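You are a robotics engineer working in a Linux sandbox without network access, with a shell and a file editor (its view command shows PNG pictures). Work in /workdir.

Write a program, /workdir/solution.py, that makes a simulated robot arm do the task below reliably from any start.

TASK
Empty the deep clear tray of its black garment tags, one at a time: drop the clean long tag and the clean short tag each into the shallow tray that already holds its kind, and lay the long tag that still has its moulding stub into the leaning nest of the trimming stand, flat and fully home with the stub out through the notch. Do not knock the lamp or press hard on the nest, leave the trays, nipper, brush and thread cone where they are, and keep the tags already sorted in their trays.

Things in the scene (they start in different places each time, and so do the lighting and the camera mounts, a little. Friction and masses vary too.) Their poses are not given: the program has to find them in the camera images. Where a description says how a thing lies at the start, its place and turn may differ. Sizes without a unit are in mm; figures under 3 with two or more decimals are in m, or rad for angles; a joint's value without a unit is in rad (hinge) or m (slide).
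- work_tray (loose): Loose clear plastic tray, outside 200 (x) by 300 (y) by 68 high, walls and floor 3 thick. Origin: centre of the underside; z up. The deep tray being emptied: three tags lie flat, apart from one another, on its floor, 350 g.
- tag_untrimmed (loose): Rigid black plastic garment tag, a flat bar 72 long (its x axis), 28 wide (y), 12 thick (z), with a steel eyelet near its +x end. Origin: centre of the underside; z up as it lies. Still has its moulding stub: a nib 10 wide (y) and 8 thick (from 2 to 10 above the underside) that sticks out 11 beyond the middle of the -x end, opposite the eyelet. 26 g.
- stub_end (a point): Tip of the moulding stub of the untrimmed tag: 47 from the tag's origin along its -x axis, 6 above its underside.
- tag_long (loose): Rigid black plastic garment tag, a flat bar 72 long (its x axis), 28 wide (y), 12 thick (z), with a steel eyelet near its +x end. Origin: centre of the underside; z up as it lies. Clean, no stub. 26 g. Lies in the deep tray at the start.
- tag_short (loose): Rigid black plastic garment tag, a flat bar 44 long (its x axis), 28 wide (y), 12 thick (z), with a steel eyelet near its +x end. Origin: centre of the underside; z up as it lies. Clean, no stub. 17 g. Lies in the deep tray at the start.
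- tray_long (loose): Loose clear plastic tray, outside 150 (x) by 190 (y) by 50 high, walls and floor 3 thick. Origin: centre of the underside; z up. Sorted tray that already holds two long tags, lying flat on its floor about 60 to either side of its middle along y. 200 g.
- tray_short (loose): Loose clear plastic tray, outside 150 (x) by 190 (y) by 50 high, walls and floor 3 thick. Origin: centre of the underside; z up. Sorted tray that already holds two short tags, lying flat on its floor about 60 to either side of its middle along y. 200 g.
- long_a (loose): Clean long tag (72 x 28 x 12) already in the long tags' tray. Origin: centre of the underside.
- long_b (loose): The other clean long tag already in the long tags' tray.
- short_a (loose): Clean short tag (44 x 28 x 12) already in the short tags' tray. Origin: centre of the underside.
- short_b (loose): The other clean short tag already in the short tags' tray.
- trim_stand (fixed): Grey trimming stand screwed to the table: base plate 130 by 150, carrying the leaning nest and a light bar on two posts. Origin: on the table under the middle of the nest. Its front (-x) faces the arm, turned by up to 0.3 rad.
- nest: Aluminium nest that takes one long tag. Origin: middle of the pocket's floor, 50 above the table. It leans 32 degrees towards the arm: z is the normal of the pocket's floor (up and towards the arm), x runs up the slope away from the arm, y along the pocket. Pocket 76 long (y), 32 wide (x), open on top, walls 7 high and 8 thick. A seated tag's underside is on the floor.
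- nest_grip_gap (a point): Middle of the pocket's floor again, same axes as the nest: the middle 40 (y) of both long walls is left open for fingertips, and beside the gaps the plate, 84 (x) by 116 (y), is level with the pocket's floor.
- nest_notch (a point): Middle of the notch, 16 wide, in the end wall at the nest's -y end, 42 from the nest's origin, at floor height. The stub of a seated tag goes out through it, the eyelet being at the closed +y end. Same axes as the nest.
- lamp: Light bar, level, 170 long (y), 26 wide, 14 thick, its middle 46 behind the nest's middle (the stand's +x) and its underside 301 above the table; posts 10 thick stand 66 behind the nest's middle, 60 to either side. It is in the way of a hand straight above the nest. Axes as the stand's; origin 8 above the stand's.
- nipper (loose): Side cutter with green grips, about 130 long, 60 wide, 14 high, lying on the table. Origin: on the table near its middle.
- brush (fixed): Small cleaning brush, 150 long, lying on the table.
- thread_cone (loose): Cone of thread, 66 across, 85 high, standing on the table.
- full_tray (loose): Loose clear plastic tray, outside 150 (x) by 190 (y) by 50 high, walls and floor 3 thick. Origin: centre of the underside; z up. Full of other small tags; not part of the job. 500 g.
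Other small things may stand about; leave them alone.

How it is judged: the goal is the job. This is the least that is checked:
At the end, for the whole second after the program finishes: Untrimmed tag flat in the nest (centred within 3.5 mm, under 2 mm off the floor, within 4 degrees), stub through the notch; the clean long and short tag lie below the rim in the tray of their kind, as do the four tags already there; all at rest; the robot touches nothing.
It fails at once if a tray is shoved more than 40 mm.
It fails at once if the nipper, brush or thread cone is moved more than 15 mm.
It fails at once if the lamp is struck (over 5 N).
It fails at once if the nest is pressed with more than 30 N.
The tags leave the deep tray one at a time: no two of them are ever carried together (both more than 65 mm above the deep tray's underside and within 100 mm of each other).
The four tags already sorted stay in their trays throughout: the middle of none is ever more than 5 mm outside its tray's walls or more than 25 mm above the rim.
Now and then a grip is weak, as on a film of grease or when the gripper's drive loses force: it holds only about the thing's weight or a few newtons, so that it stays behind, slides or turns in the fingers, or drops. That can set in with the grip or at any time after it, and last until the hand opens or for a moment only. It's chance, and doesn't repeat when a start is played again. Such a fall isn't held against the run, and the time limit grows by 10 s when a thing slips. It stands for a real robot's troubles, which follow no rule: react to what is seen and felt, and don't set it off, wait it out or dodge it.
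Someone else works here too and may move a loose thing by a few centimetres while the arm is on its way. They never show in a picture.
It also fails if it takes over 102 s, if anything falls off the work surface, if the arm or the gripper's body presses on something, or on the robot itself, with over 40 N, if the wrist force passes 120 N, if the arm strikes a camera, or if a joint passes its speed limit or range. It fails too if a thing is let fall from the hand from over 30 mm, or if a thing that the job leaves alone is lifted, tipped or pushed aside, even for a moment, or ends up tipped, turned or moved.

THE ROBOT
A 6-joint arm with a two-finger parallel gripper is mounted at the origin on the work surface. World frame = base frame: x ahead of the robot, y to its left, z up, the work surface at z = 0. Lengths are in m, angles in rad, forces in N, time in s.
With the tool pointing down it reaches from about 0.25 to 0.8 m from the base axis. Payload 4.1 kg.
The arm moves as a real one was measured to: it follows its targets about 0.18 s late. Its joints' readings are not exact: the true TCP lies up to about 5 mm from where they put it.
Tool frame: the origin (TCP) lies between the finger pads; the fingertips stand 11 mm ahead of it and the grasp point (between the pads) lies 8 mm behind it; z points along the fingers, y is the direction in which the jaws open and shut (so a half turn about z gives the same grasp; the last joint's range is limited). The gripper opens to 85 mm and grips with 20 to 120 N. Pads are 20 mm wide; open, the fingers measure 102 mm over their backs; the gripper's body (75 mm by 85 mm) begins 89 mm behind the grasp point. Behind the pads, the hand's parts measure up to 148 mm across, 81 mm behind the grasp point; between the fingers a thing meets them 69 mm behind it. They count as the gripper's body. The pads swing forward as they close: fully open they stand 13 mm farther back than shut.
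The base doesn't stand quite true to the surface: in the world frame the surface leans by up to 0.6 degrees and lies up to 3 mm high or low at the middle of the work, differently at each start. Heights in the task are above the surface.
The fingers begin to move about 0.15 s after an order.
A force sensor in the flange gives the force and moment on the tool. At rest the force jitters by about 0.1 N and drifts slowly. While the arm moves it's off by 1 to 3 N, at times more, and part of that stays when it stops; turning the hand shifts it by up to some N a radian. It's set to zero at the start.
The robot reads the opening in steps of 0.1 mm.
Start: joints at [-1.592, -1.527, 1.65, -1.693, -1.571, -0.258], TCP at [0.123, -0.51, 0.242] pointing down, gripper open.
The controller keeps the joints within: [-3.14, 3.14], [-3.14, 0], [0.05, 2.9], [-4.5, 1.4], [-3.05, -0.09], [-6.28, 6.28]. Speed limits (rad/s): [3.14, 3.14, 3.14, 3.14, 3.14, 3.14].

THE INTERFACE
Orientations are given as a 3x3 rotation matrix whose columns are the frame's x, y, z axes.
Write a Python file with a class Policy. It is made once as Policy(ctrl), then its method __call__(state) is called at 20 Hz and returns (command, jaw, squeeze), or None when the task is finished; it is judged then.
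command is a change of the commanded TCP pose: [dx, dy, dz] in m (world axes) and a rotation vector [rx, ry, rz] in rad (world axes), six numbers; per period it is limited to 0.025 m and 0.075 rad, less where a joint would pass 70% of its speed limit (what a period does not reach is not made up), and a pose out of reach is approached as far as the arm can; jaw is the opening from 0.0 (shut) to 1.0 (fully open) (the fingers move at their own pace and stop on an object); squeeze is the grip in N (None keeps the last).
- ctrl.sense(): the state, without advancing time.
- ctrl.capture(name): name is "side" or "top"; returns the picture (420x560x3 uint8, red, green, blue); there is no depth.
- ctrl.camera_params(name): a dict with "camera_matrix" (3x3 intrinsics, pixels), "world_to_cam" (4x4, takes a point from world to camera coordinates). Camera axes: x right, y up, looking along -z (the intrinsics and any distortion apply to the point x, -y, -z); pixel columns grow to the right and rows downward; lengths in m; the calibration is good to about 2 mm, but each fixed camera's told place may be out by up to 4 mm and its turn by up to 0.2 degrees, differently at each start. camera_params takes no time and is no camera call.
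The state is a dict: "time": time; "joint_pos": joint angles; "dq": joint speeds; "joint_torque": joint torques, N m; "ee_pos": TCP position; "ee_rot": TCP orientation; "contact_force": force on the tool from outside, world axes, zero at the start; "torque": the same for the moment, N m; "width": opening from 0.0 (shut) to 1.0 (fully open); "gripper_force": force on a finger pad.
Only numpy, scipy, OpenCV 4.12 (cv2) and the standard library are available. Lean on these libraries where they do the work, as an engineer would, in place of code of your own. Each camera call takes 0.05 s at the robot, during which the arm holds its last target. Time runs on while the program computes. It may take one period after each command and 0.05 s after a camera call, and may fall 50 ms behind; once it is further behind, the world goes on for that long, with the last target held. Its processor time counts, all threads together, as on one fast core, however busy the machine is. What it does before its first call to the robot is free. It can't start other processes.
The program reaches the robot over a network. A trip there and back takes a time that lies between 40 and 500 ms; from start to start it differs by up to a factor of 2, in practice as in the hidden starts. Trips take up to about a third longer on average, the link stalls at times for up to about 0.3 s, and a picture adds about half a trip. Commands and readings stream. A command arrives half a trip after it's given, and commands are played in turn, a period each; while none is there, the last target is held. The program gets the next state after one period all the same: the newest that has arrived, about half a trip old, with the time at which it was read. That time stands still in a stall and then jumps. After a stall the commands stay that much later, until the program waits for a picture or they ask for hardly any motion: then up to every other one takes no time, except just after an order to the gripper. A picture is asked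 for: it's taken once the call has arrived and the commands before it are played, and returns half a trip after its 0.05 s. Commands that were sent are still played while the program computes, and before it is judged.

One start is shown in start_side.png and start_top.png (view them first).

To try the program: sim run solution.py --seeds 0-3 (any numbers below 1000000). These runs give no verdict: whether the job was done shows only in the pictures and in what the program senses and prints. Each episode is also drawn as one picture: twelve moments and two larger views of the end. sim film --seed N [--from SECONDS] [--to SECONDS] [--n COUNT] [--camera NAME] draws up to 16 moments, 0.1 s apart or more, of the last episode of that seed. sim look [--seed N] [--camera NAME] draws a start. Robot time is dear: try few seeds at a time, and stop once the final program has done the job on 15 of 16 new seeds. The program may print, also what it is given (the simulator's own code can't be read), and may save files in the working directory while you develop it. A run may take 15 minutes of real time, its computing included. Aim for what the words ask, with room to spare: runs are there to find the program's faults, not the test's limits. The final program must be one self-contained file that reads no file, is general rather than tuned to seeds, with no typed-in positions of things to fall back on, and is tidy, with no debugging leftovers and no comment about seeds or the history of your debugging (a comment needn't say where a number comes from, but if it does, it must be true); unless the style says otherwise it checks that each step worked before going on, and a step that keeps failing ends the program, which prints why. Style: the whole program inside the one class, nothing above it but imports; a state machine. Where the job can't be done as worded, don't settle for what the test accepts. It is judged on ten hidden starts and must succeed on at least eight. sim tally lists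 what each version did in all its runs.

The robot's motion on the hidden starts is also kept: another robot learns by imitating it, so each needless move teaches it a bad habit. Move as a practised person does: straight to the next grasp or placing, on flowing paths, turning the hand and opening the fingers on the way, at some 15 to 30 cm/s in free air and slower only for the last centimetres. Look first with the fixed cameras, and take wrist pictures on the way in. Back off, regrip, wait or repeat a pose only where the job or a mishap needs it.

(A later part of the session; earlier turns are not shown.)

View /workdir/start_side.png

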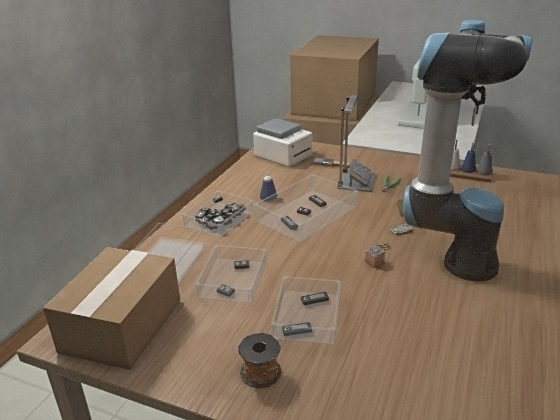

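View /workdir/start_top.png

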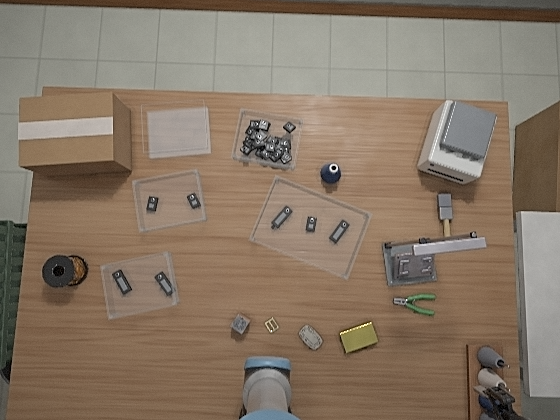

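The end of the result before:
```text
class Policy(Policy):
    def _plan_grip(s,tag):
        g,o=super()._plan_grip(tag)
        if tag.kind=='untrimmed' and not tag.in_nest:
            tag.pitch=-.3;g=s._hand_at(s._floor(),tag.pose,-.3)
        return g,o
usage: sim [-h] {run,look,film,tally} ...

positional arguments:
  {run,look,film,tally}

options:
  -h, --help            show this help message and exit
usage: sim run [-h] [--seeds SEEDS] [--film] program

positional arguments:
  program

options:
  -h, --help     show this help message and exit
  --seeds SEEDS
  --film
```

```bash
cd /workdir && cat > sc2.py <<'E'
class Policy(Policy):
    # bad grip once, then bad aim once
    def _measure_held(s,v,R,t):
        r=super()._measure_held(v,R,t);s.n=getattr(s,'n',0)+1
        if s.n==1: r.score=0
        if s.n==2: r.origin=r.origin+s.nest[0]@[-.002,.004,0]
        return r
E
cat > sc3.py <<'E'
class Policy(Policy):
    # first clean tag to the wrong tray; seating judged bad once
    def _set_down(s,tag,tray):
        s.m=getattr(s,'m',0)+1
        if s.m==1:
            w=s.trays['long' if tag.kind=='short' else 'short'];d=s._plan_drop(tag,tray)
            yield from s._travel(s._raised(s._plan_drop(tag,w),s.HOVER-s.DROP))
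            yield from super()._set_down(tag,w)
            s._relocate(tag,np.r_[d[:2],d[3]]);return
        yield from super()._set_down(tag,tray)
    def _is_seated(s,m):
        s.k=getattr(s,'k',0)+1
        return s.k>2 and super()._is_seated(m)
E
cat solution.py dev_base.py sc2.py > dev.py; sim run dev.py --seeds 12; cat solution.py dev_base.py sc3.py > dev.py; sim run dev.py --seeds 16
```

```text
seed 12: ran (53.38 s, 1.48 s of it while the program computed)
  peaks (forces smoothed over 0.04 s; joint_speed as a share of its limit): {'wrist_N': 24.24, 'joint_speed': 0.52}
  printed:
      held [ 0.1  3.2 -0.9] [ 1.9  0.4  0.8 87.1] pitch -0.00 grip 45
      held [-0.1  0.3 -1. ] [-0.3  0.9  0.2 90.5] pitch -0.00 grip 45
      feel _insert [-0.5 -0.3 -0.8] [1.  0.5 1.6] F[0.2 0.6 2.8]
      feel _insert [-1. -0.  0.] None
      feel _hunt [ 0.  0. -1.] [3.5 0.5 1.9] F[-0.1  0.5  2.5]
      feel _hunt [ 0.  0. -1.] [-1.5  0.4  1.6] F[-0.3  0.2  2.5]
      feel _hunt [ 0.  0. -1.] [ 1.  -2.6  1.7] F[-0.4  0.4  2.8]
      feel _hunt [ 0.  0. -1.] None
      feel _hunt [-1. -0.  0.] [-2.4  3.5 -0.6] F[ 3.7  0.3 -0. ]
      feel _seat [ 0.  0. -1.] [-1.2  3.5 -5.1] F[-0.6  0.7  2.6]
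       _inspect True [-0.1  0.  90. ] 0.56 l69
    Done: the clean tags are sorted and the untrimmed tag is seated.
      nest peak 9
    47663450 survey@0.0 choose@0.0 reach(l)@0.0 grasp@3.8 sort@7.5 choose@11.0 reach(s)@11.0 grasp@12.6 sort@14.3 choose@17.7 reach(u)@17.7 grasp@20.1 present@21.9 put_back@24.4 reach(u)@28.1 grasp@28.7 present@30.5 insert@33.0 hunt@37.6 seat@46.7 inspect@51.7 choose@51.8 floor -1.9 drift [10.6 -0.  -8.8]
seed 12 drawn, picture: /workdir/pics/film_41_12.png
1 run
seed 16: ran (42.9 s, 1.75 s of it while the program computed)
  peaks (forces smoothed over 0.04 s; joint_speed as a share of its limit): {'wrist_N': 105.69, 'joint_speed': 0.29}
  printed:
      track 13.7 side long False [0. 0. 0.]
       _search False [307.4 358.3   5. ] 0.88 l61
       _search False [301.4 100.3 435.6] 0.42 l-12
       _search False [ 125.1 -786.2  180.2] 0.66 l-1
       _search False [520.1 380.   15.3] 0.53 l-2
       _search True [-13.5  27.2 117.4] 0.22 l12
      track 25.7 side long True [ 0.3 -7.8 -0.9]
      track 35.3 side untrimmed True [  2.  -23.3  -2.7]
      track 37.7 side untrimmed True [  0.6 -13.6  -0.4]
      track 39.9 side untrimmed True [  0.  -16.4  -0.6]
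    Stopped: the untrimmed tag was not delivered in 4 tries.
      weak _sort 6.8-34.7 3.0
    46312998 survey@0.0 choose@0.0 reach(l)@0.0 grasp@3.5 sort@6.8 choose@11.7 reach(s)@11.7 search@13.7 reach(l)@15.1 grasp@17.3 sort@20.7 choose@23.7 reach(s)@23.7 grasp@25.7 sort@27.3 choose@30.7 reach(u)@30.7 grasp@32.5 present@34.2 recover@34.8 reach(u)@34.9 grasp@35.3 recover@36.8 reach(u)@37.0 grasp@37.7 recover@39.1 reach(u)@39.2 grasp@39.9 recover@41.3 reach(u)@41.5 floor 0.4 drift [2.  0.3 3.7]
seed 16 drawn, picture: /workdir/pics/film_42_16.png
1 run
```

View /workdir/pics/film_42_16.png

```bash
cd /workdir && cat > lg.py <<'E'
import pickle,sys,numpy as np
np.set_printoptions(precision=1,suppress=True,linewidth=200)
d=pickle.load(open(f'runs/{sys.argv[1]}.pk','rb'));L=d['log']
for p,o,s,nm in L:
    if float(sys.argv[2])<=s['time']<=float(sys.argv[3]): print(nm,round(s['time'],2),p[:3]*1e3,round(p[3],2),s['ee_pos']*1000,s['contact_force'],round(o*1e3),round(s['width']*85,1),round(s['gripper_force']))
E
python3 lg.py 46312998 32 42
```

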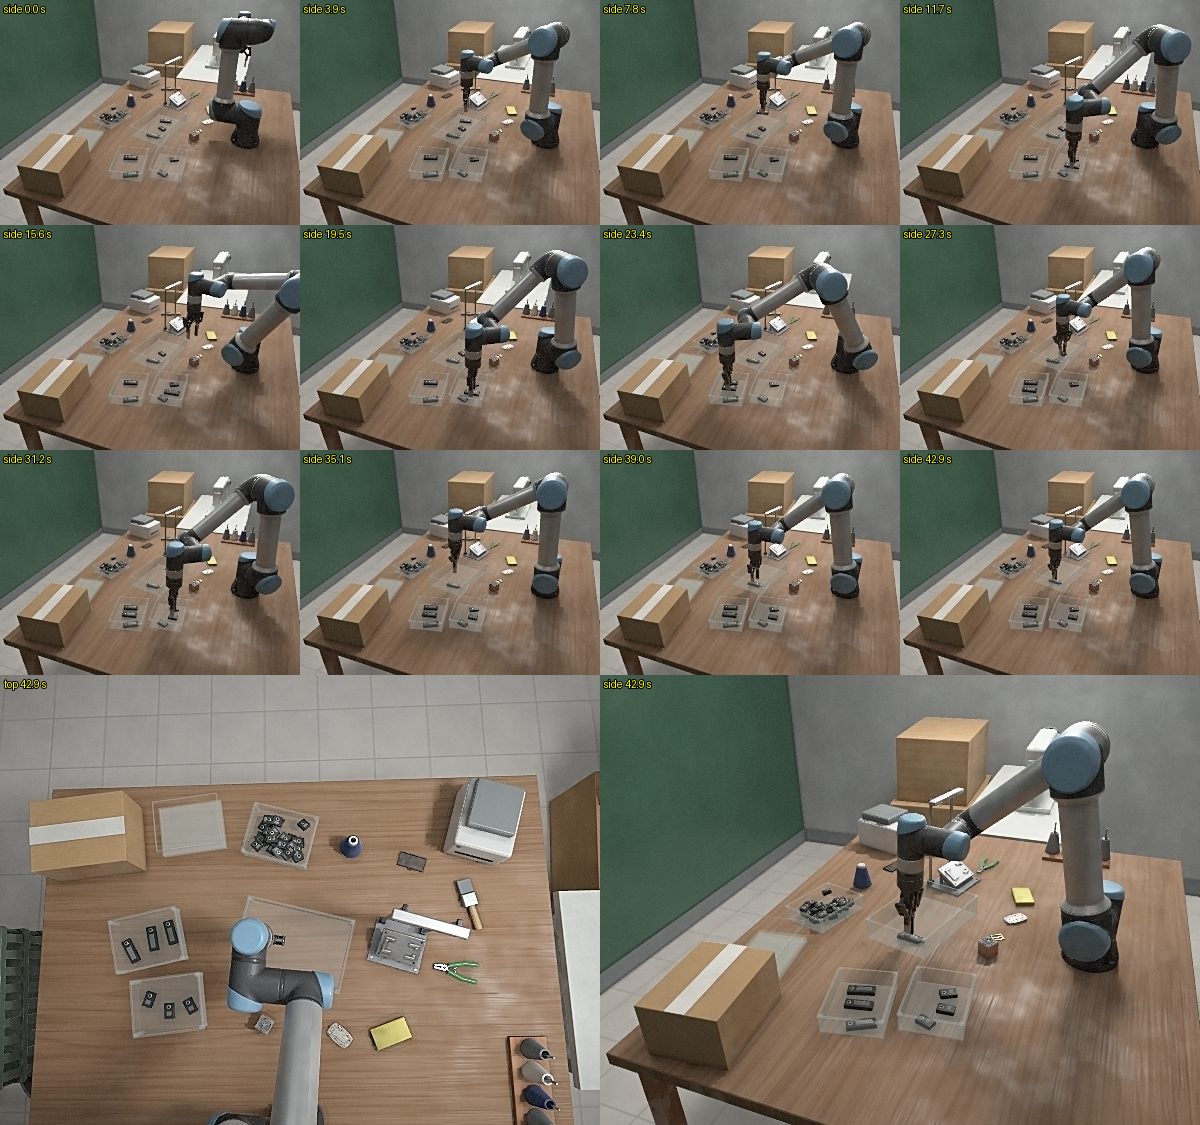

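```text
_reach 32.03 [455.7 174.2 107.9] -0.04 [398.4 244.5 111.8] [4.2 3.  0.9] 54 53.9 0
_reach 32.08 [464.5 163.6 105.4] -0.04 [407.1 234.  111.9] [2.7 3.9 0.7] 54 53.9 0
_reach 32.13 [473.  153.4 102.8] -0.05 [415.9 223.4 111.9] [3.8 3.6 0.2] 54 53.9 0
_reach 32.18 [480.3 144.5 100.5] -0.06 [424.8 212.7 111.6] [4.1 2.3 1.4] 54 53.9 0
_reach 32.23 [485.9 137.9  98.8] -0.06 [433.7 202.1 110.9] [3.8 1.4 1.1] 54 53.9 0
_reach 32.28 [489.2 133.8  97.7] -0.07 [442.6 191.5 109.8] [3.6 2.5 0.9] 54 53.9 0
_reach 32.33 [490.7 132.1  97.2] -0.07 [451.3 180.9 108.2] [3.1 2.8 0.4] 54 53.9 0
_reach 32.38 [491.  131.7  97.1] -0.07 [459.9 170.5 106.2] [3.5 2.4 0.3] 54 53.9 0
_reach 32.43 [491.  131.7  97.1] -0.07 [467.9 160.7 104.1] [ 4.1  3.7 -0.9] 54 53.9 0
_grasp 32.48 [491.  131.7  96.8] -0.07 [474.9 152.1 102.1] [ 4.5  2.6 -0.1] 54 53.9 0
_grasp 32.86 [491.  131.7  95.1] -0.07 [490.7 132.   97.2] [2.8 2.6 0.2] 54 53.9 0
_grasp 32.91 [491.  131.7  91.4] -0.07 [490.8 131.9  97.2] [2.7 2.6 0.5] 54 53.9 0
_grasp 32.96 [491.  131.7  85.1] -0.07 [490.9 131.8  97.1] [ 3.   2.7 -0.1] 54 53.9 0
_grasp 33.01 [491.  131.7  76.8] -0.07 [491.  131.7  97.1] [3.3 2.8 0.2] 54 53.9 0
_grasp 33.06 [491.  131.7  67.2] -0.07 [491.  131.7  96.8] [3.4 2.4 0.7] 54 53.9 0
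_grasp 33.11 [491.  131.7  57.6] -0.07 [491.1 131.7  95.8] [3.4 2.4 0.6] 54 53.9 0
_grasp 33.16 [491.  131.7  48.7] -0.07 [491.2 131.7  93.6] [3.1 2.8 1. ] 54 53.9 0
_grasp 33.21 [491.  131.7  40.8] -0.07 [491.4 131.7  89.8] [3.5 2.6 1.5] 54 53.9 0
_grasp 33.26 [491.  131.7  34. ] -0.07 [491.4 131.7  84.2] [3.6 2.7 0.7] 54 53.9 0
_grasp 33.31 [491.  131.7  28.5] -0.07 [491.5 131.7  77.1] [3.4 3.  0.4] 54 53.9 0
_grasp 33.36 [491.  131.7  24.2] -0.07 [491.5 131.7  69. ] [3.9 1.9 0.5] 54 53.9 0
_grasp 33.41 [491.  131.7  21. ] -0.07 [491.4 131.7  60.6] [3.3 2.2 0.3] 54 53.9 0
_grasp 33.46 [491.  131.7  18.9] -0.07 [491.4 131.7  52.4] [ 3.8  2.6 -0.5] 54 53.9 0
_grasp 33.51 [491.  131.7  17.7] -0.07 [491.3 131.6  44.9] [3.8 2.9 0.1] 54 53.9 0
_grasp 33.56 [491.  131.7  17.2] -0.07 [491.2 131.7  38.2] [3.3 2.8 0.5] 54 53.9 0
_grasp 33.61 [491.  131.7  17.1] -0.07 [491.1 131.6  32.4] [ 3.6  3.7 -0.5] 54 53.9 0
_grasp 33.66 [491.  131.7  17.1] -0.07 [491.  131.6  27.8] [ 3.4  2.7 -0.7] 54 53.9 0
_grasp 33.71 [491.  131.7  17.1] -0.07 [491.  131.6  24.1] [ 3.2  3.  -0.1] 54 53.9 0
_grasp 33.76 [491.  131.7  17.1] -0.07 [491.  131.6  21.6] [2.8 2.9 0.3] 0 53.9 0
_grasp 33.81 [491.  131.7  17.1] -0.07 [491.  131.6  19.8] [3.2 2.5 0. ] 0 53.9 0
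_grasp 33.86 [491.  131.7  17.1] -0.07 [491.  131.7  18.7] [3.3 2.6 0. ] 0 53.9 0
_grasp 33.91 [491.  131.7  17.1] -0.07 [491.  131.6  18. ] [3.  2.8 0. ] 0 53.9 0
_grasp 33.96 [491.  131.7  17.1] -0.07 [491.  131.7  17.6] [ 3.1  2.5 -0.1] 0 53.9 0
_grasp 34.01 [491.  131.7  17.1] -0.07 [491.  131.6  17.4] [ 3.1  2.5 -0.2] 0 53.9 0
_grasp 34.06 [491.  131.7  17.1] -0.07 [491.  131.7  17.3] [3.4 2.6 0.5] 0 48.1 0
_grasp 34.11 [491.  131.7  17.1] -0.07 [491.  131.7  17.2] [3.  2.6 0.1] 0 40.7 0
_grasp 34.16 [491.  131.7  17.1] -0.07 [491.  131.7  17.2] [3.4 2.4 0.1] 0 33.2 0
_present 34.21 [491.  131.7  17.5] -0.07 [491.1 131.7  17.2] [-4.8  2.7 20.5] 0 26.0 24
_present 34.26 [491.  131.7  19.1] -0.07 [491.3 131.7  17.6] [0.7 2.9 8.2] 0 24.2 46
_present 34.31 [491.  131.7  22.9] -0.07 [491.3 131.7  17.6] [1.  2.8 9. ] 0 24.2 46
_present 34.36 [491.  131.7  29.1] -0.07 [491.3 131.7  17.6] [3.2 2.7 3.8] 0 24.2 45
_present 34.41 [491.  131.7  37.5] -0.07 [491.3 131.7  17.6] [3.1 3.2 4.4] 0 24.2 46
_present 34.46 [491.  131.7  47.1] -0.07 [491.1 131.7  17.7] [ 3.7  2.9 -0.6] 0 27.6 4
_present 34.51 [491.  131.7  57.1] -0.07 [490.9 131.6  18.5] [ 3.4  2.6 -1.1] 0 27.8 2
_present 34.56 [491.  131.5  67. ] -0.07 [490.8 131.7  20.6] [ 2.9  3.3 -1.2] 0 27.8 1
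_present 34.61 [490.7 130.5  76.5] -0.06 [490.8 131.7  24.4] [ 3.7  3.4 -0.7] 0 27.8 1
_present 34.66 [489.8 127.5  84.7] -0.05 [490.9 131.6  30. ] [ 3.2  2.7 -1. ] 0 22.1 0
_present 34.71 [488.1 121.5  91.3] -0.03 [491.  131.7  37.1] [3.7 1.9 0.1] 0 10.0 0
_recover 34.76 [486.7 116.7  96.5] -0.02 [491.1 131.6  45.4] [ 3.6  2.5 -0.9] 0 0.7 0
_recover 34.81 [485.7 113.3 100.2] -0.01 [491.2 131.4  54.3] [2.7 3.9 0.1] 0 0.0 0
_recover 34.86 [485.2 111.6 102. ] -0.0 [491.2 130.7  63.4] [2.9 3.2 0.4] 0 0.0 0
_reach 34.91 [485.3 112.1 101.9] -0.0 [490.7 128.9  72.1] [3.6 3.8 0.6] 54 0.0 0
_reach 34.96 [485.9 114.  101.6] -0.01 [489.9 125.9  80. ] [3.4 3.  0.7] 54 0.0 0
_reach 35.01 [487.  117.7 100.9] -0.02 [488.8 122.2  86.7] [3.6 3.  0.1] 54 0.0 0
_reach 35.06 [488.3 122.5  99.8] -0.04 [487.7 118.8  92.1] [3.2 1.9 1.1] 54 0.0 0
_reach 35.11 [489.7 127.   98.6] -0.05 [486.8 116.2  96.1] [3.1 2.4 0.9] 54 0.0 0
_reach 35.16 [490.6 130.1  97.7] -0.06 [486.3 114.8  98.5] [3.4 2.5 0.1] 54 0.0 0
_reach 35.21 [491.  131.4  97.2] -0.07 [486.2 114.8  99.8] [2.9 2.6 0.4] 54 6.0 0
_reach 35.26 [491.  131.7  97.1] -0.07 [486.6 116.2 100.3] [2.9 2.9 0.4] 54 13.4 0
_grasp 35.31 [491.1 131.4  97.1] -0.07 [487.4 118.8 100.1] [3.4 2.  0.6] 54 20.8 0
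_grasp 35.67 [491.1 130.5  97.1] -0.07 [490.9 131.2  97.2] [ 3.5  2.4 -0. ] 54 53.9 0
_grasp 35.72 [491.3 128.2  97.1] -0.08 [491.  131.4  97.2] [3.2 2.7 0.3] 54 53.9 0
_grasp 35.77 [491.6 124.5  97.1] -0.08 [491.  131.5  97.1] [ 3.2  2.6 -0. ] 54 53.9 0
_grasp 35.82 [492.  119.8  96.6] -0.09 [491.  131.6  97.1] [3.2 2.8 0.2] 54 53.9 0
_grasp 35.87 [492.4 115.1  94.8] -0.1 [491.1 131.4  97.1] [3.5 2.7 0.1] 54 53.9 0
_grasp 35.92 [492.7 111.5  90.8] -0.11 [491.1 130.8  97.1] [3.2 3.1 0. ] 54 53.9 0
_grasp 35.97 [492.9 109.4  84.3] -0.11 [491.2 129.5  97.2] [3.4 3.2 0.8] 54 53.9 0
_grasp 36.02 [493.  108.5  75.8] -0.11 [491.4 127.2  97.1] [3.9 3.2 0.5] 54 53.9 0
_grasp 36.07 [493.  108.3  66.2] -0.12 [491.7 124.1  96.7] [3.6 3.4 0.2] 54 53.9 0
_grasp 36.12 [493.  108.3  56.7] -0.12 [492.  120.5  95.5] [3.3 3.  0.1] 54 53.9 0
_grasp 36.17 [493.  108.3  47.8] -0.12 [492.5 117.   93.3] [3.5 2.8 1.4] 54 53.9 0
_grasp 36.22 [493.  108.3  40. ] -0.12 [492.9 114.   89.2] [3.  2.7 1.2] 54 53.9 0
_grasp 36.27 [493.  108.3  33.4] -0.12 [493.1 111.8  83.5] [3.1 2.7 1.3] 54 53.9 0
_grasp 36.32 [493.  108.3  28.1] -0.12 [493.3 110.4  76.3] [3.7 2.3 0.4] 54 53.9 0
_grasp 36.37 [493.  108.3  23.8] -0.12 [493.3 109.5  68.1] [3.8 2.6 0. ] 54 53.9 0
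_grasp 36.42 [493.  108.3  20.8] -0.12 [493.3 109.   59.8] [3.8 2.9 0.2] 54 53.9 0
_grasp 36.47 [493.  108.3  18.8] -0.12 [493.3 108.7  51.6] [ 3.4  2.7 -0.4] 54 53.9 0
_grasp 36.52 [493.  108.3  17.7] -0.12 [493.2 108.5  44.2] [ 3.1  2.8 -0.7] 54 53.9 0
_grasp 36.57 [493.  108.3  17.2] -0.12 [493.1 108.4  37.6] [ 3.1  3.  -0.8] 54 53.9 0
_grasp 36.62 [493.  108.3  17.1] -0.12 [493.1 108.4  32. ] [ 3.   3.4 -1.1] 54 53.9 0
_grasp 36.67 [493.  108.3  17.1] -0.12 [493.  108.3  27.4] [ 3.8  3.3 -0.4] 54 53.9 0
_grasp 36.72 [493.  108.3  17.1] -0.12 [492.9 108.3  23.9] [ 3.   2.7 -0.2] 54 53.9 0
_grasp 36.77 [493.  108.3  17.1] -0.12 [493.  108.4  21.4] [-2.5  6.1 26. ] 0 53.9 15
_recover 36.82 [493.  108.3  17.1] -0.12 [493.8 108.6  20.9] [-13.6   2.2  50.5] 0 54.1 25
_recover 36.87 [493.  108.3  17.1] -0.12 [494.4 108.6  20.8] [-16.8   2.2  58.8] 0 54.1 30
_recover 36.92 [493.  108.3  17.1] -0.12 [494.7 108.7  20.7] [-18.5   1.7  63.7] 0 54.1 32
_reach 36.97 [493.  108.3  17.5] -0.12 [494.9 108.7  20.7] [-19.2   2.   66.7] 0 54.1 33
_reach 37.02 [493.  108.3  19.1] -0.12 [495.  108.7  20.7] [-19.6   1.6  68. ] 0 54.1 34
_reach 37.07 [493.  108.3  22.9] -0.12 [495.5 110.   21.2] [-20.5  24.8  90.6] 0 48.5 45
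_reach 37.12 [493.  108.3  29.1] -0.12 [496.9 111.4  22.2] [-6.2 33.5 86.2] 0 41.1 43
_reach 37.17 [493.  108.3  37.5] -0.12 [498.2 111.9  23.1] [ 0.8 34.  85.8] 0 33.7 42
_reach 37.22 [493.  108.3  47.1] -0.12 [498.9 111.8  23.8] [ 5.5 32.6 80.5] 0 26.2 40
_reach 37.27 [493.  108.3  57.1] -0.12 [498.8 111.3  24.5] [ 9.  25.5 61.8] 0 18.5 31
_reach 37.32 [493.  108.3  67.1] -0.12 [497.5 109.9  25.5] [ 9.  15.5 21.9] 54 11.1 12
_reach 37.37 [493.  108.3  76.8] -0.12 [494.5 108.7  26.6] [ 3.3  2.  -3. ] 54 3.3 0
_reach 37.42 [493.  108.3  85.1] -0.12 [493.  108.4  30.6] [ 3.7  2.8 -1.5] 54 0.1 0
_reach 37.47 [493.  108.3  91.4] -0.12 [493.  108.4  37.3] [ 4.3  2.8 -1.6] 54 0.0 0
_reach 37.52 [493.  108.3  95.1] -0.12 [493.1 108.3  45.5] [ 3.5  2.6 -0.3] 54 0.0 0
_reach 37.57 [493.  108.3  96.8] -0.12 [493.3 108.3  54.4] [ 3.4  2.8 -0.6] 54 0.0 0
_reach 37.62 [493.  108.3  97.1] -0.12 [493.4 108.3  63.5] [3.  3.1 0.3] 54 6.0 0
_grasp 37.67 [493.  108.1  97.1] -0.12 [493.5 108.3  72.2] [3.3 2.8 0.8] 54 13.4 0
_grasp 38.01 [493.1 107.1  97.1] -0.12 [493.1 108.3  96.3] [ 3.6  2.4 -0.3] 54 53.9 0
_grasp 38.06 [493.1 105.   96.9] -0.12 [493.1 108.3  96.7] [ 3.2  2.7 -0.4] 54 53.9 0
_grasp 38.11 [493.3 102.1  95.6] -0.12 [493.  108.3  96.9] [ 3.6  2.6 -0.7] 54 53.9 0
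_grasp 38.16 [493.4  98.9  92.4] -0.12 [493.  108.3  97. ] [ 3.3  2.3 -0.6] 54 53.9 0
_grasp 38.21 [493.5  96.5  86.8] -0.12 [493.  108.1  97.1] [ 3.2  2.8 -0.8] 54 53.9 0
_grasp 38.26 [493.6  95.2  79. ] -0.12 [493.  107.5  97. ] [ 3.3  2.8 -0.6] 54 53.9 0
_grasp 38.31 [493.6  94.8  69.7] -0.12 [493.1 106.3  96.8] [3.3 2.9 0.3] 54 53.9 0
_grasp 38.36 [493.6  94.7  60.1] -0.12 [493.2 104.5  96.1] [2.5 3.3 0.3] 54 53.9 0
_grasp 38.41 [493.6  94.7  50.9] -0.12 [493.4 102.3  94.2] [2.6 3.  0.8] 54 53.9 0
_grasp 38.46 [493.6  94.7  42.7] -0.12 [493.6 100.1  90.8] [3.6 2.7 1. ] 54 53.9 0
_grasp 38.51 [493.6  94.7  35.7] -0.12 [493.8  98.2  85.6] [2.6 2.6 1.8] 54 53.9 0
_grasp 38.56 [493.6  94.7  29.9] -0.12 [493.9  96.8  78.9] [3.1 2.9 0.9] 54 53.9 0
_grasp 38.61 [493.6  94.7  25.3] -0.12 [494.   95.9  71.1] [3.3 2.4 1.3] 54 53.9 0
_grasp 38.66 [493.6  94.7  21.8] -0.12 [494.   95.4  62.8] [ 3.2  2.6 -0.1] 54 53.9 0
_grasp 38.71 [493.6  94.7  19.4] -0.12 [493.9  95.1  54.5] [ 3.1  2.2 -0.3] 54 53.9 0
_grasp 38.76 [493.6  94.7  18. ] -0.12 [493.8  94.9  46.7] [3.6 3.  0.3] 54 53.9 0
_grasp 38.81 [493.6  94.7  17.4] -0.12 [493.8  94.8  39.8] [ 3.9  2.9 -0.3] 54 53.9 0
_grasp 38.86 [493.6  94.7  17.1] -0.12 [493.7  94.8  33.9] [ 3.1  3.3 -0.5] 54 53.9 0
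_grasp 38.91 [493.6  94.7  17.1] -0.12 [493.6  94.8  28.9] [ 3.1  2.8 -1. ] 54 53.9 0
_grasp 38.96 [493.6  94.7  17.1] -0.12 [493.5  94.7  25. ] [ 3.3  2.5 -0.4] 54 53.9 0
_grasp 39.01 [493.6  94.7  17.1] -0.12 [493.5  94.7  22.2] [3.9 2.5 0.1] 54 53.9 0
_recover 39.06 [493.6  94.7  17.1] -0.12 [494.1  95.   21.1] [-13.    2.4  48.2] 0 54.1 24
_recover 39.11 [493.6  94.7  17.1] -0.12 [494.8  95.   21. ] [-16.1   2.1  58.4] 0 54.1 29
_recover 39.16 [493.6  94.7  17.1] -0.12 [495.2  95.1  20.8] [-18.1   2.3  64.7] 0 54.1 32
_reach 39.21 [493.6  94.7  17.5] -0.12 [495.5  95.1  20.8] [-19.1   2.1  67.6] 0 54.1 34
_reach 39.26 [493.6  94.7  19.1] -0.12 [495.6  95.1  20.7] [-19.9   2.3  69. ] 0 54.1 34
_reach 39.31 [493.6  94.7  22.9] -0.12 [495.7  95.1  20.7] [-20.3   2.5  70.3] 0 54.1 35
_reach 39.36 [493.6  94.7  29.1] -0.12 [496.2  96.3  21.2] [-21.3  25.3  93.3] 0 48.5 46
_reach 39.41 [493.6  94.7  37.5] -0.12 [497.6  97.7  22.3] [-5.5 33.8 87.1] 0 41.1 43
_reach 39.46 [493.6  94.7  47.1] -0.12 [498.8  98.1  23.2] [ 3.3 32.6 79. ] 0 33.6 39
_reach 39.51 [493.6  94.7  57.1] -0.12 [499.   97.7  24.2] [ 8.  26.3 61.8] 0 26.0 31
_reach 39.56 [493.6  94.7  67.1] -0.12 [497.9  96.7  25.3] [ 7.7 14.4 28.9] 54 18.4 14
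_reach 39.61 [493.6  94.7  76.8] -0.12 [495.1  95.2  26.6] [ 2.5  1.7 -2.2] 54 10.8 0
_reach 39.66 [493.6  94.7  85.1] -0.12 [493.7  94.9  30.6] [ 3.3  2.7 -1.4] 54 3.3 0
_reach 39.71 [493.6  94.7  91.4] -0.12 [493.6  94.8  37.4] [ 3.8  3.1 -1.7] 54 0.1 0
_reach 39.76 [493.6  94.7  95.1] -0.12 [493.7  94.7  45.5] [ 3.5  2.7 -1.2] 54 0.0 0
_reach 39.81 [493.6  94.7  96.8] -0.12 [493.9  94.7  54.4] [ 3.   2.5 -0.7] 54 0.0 0
_reach 39.86 [493.6  94.7  97.1] -0.12 [494.   94.7  63.5] [ 3.9  2.7 -0.5] 54 6.0 0
_grasp 39.91 [493.6  94.5  97.1] -0.12 [494.1  94.7  72.2] [ 3.7  2.5 -0.5] 54 13.4 0
_grasp 40.24 [493.6  93.5  97.1] -0.12 [493.7  94.7  96.2] [ 3.2  2.8 -0.3] 54 53.9 0
_grasp 40.29 [493.6  91.4  97. ] -0.12 [493.7  94.7  96.6] [ 3.   2.4 -0. ] 54 53.9 0
_grasp 40.34 [493.6  88.   96.3] -0.13 [493.6  94.7  96.8] [3.2 2.8 0.1] 54 53.9 0
_grasp 40.39 [493.6  84.3  94.1] -0.13 [493.6  94.7  97. ] [3.2 2.7 0.1] 54 53.9 0
_grasp 40.44 [493.6  81.2  89.7] -0.13 [493.6  94.5  97. ] [3.5 2.8 0.1] 54 53.9 0
_grasp 40.49 [493.6  79.3  82.8] -0.13 [493.6  93.9  97.1] [3.8 2.7 0.1] 54 53.9 0
_grasp 40.54 [493.6  78.5  74.1] -0.13 [493.6  92.7  97. ] [ 3.4  2.7 -0.4] 54 53.9 0
_grasp 40.59 [493.6  78.4  64.5] -0.13 [493.7  90.6  96.5] [3.9 3.6 0.2] 54 53.9 0
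_grasp 40.64 [493.6  78.4  55. ] -0.13 [493.7  88.1  95.2] [3.7 3.1 0.4] 54 53.9 0
_grasp 40.69 [493.6  78.4  46.3] -0.13 [493.9  85.4  92.6] [3.6 2.7 1.4] 54 53.9 0
_grasp 40.74 [493.6  78.4  38.7] -0.13 [493.9  83.   88.2] [3.4 2.1 1.5] 54 53.9 0
_grasp 40.79 [493.6  78.4  32.3] -0.13 [494.   81.2  82.2] [4.  2.3 0.8] 54 53.9 0
_grasp 40.84 [493.6  78.4  27.2] -0.13 [494.   80.1  74.8] [3.4 2.1 0.3] 54 53.9 0
_grasp 40.89 [493.6  78.4  23.2] -0.13 [494.   79.3  66.6] [ 4.9  3.4 -0. ] 54 53.9 0
_grasp 40.94 [493.6  78.4  20.3] -0.13 [494.   78.9  58.2] [ 4.2  2.2 -1. ] 54 53.9 0
_grasp 40.99 [493.6  78.4  18.5] -0.13 [493.9  78.7  50.2] [ 3.6  1.5 -0.5] 54 53.9 0
_grasp 41.04 [493.6  78.4  17.6] -0.13 [493.8  78.5  42.9] [2.9 2.7 0.1] 54 53.9 0
_grasp 41.09 [493.6  78.4  17.2] -0.13 [493.7  78.5  36.4] [ 3.7  2.4 -0.2] 54 53.9 0
_grasp 41.14 [493.6  78.4  17.1] -0.13 [493.6  78.4  31. ] [ 3.1  2.  -0.4] 54 53.9 0
_grasp 41.19 [493.6  78.4  17.1] -0.13 [493.6  78.4  26.7] [ 3.   2.6 -1. ] 54 53.9 0
_grasp 41.24 [493.6  78.4  17.1] -0.13 [493.5  78.4  23.5] [ 3.2  2.4 -0.1] 54 53.9 0
_grasp 41.29 [493.6  78.4  17.1] -0.13 [493.7  78.5  21.3] [-9.9  3.9 37.9] 0 54.1 19
_recover 41.34 [493.6  78.4  17.1] -0.13 [494.6  78.6  21.1] [-15.3   3.1  54.8] 0 54.1 28
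_recover 41.39 [493.6  78.4  17.1] -0.13 [495.1  78.7  20.9] [-18.1   2.6  64.1] 0 54.1 32
_recover 41.44 [493.6  78.4  17.1] -0.13 [495.4  78.6  20.9] [-19.3   3.1  68.4] 0 54.1 34
_reach 41.49 [493.6  78.4  17.1] -0.13 [495.6  78.7  20.8] [-20.3   2.8  71.2] 0 54.1 35
```

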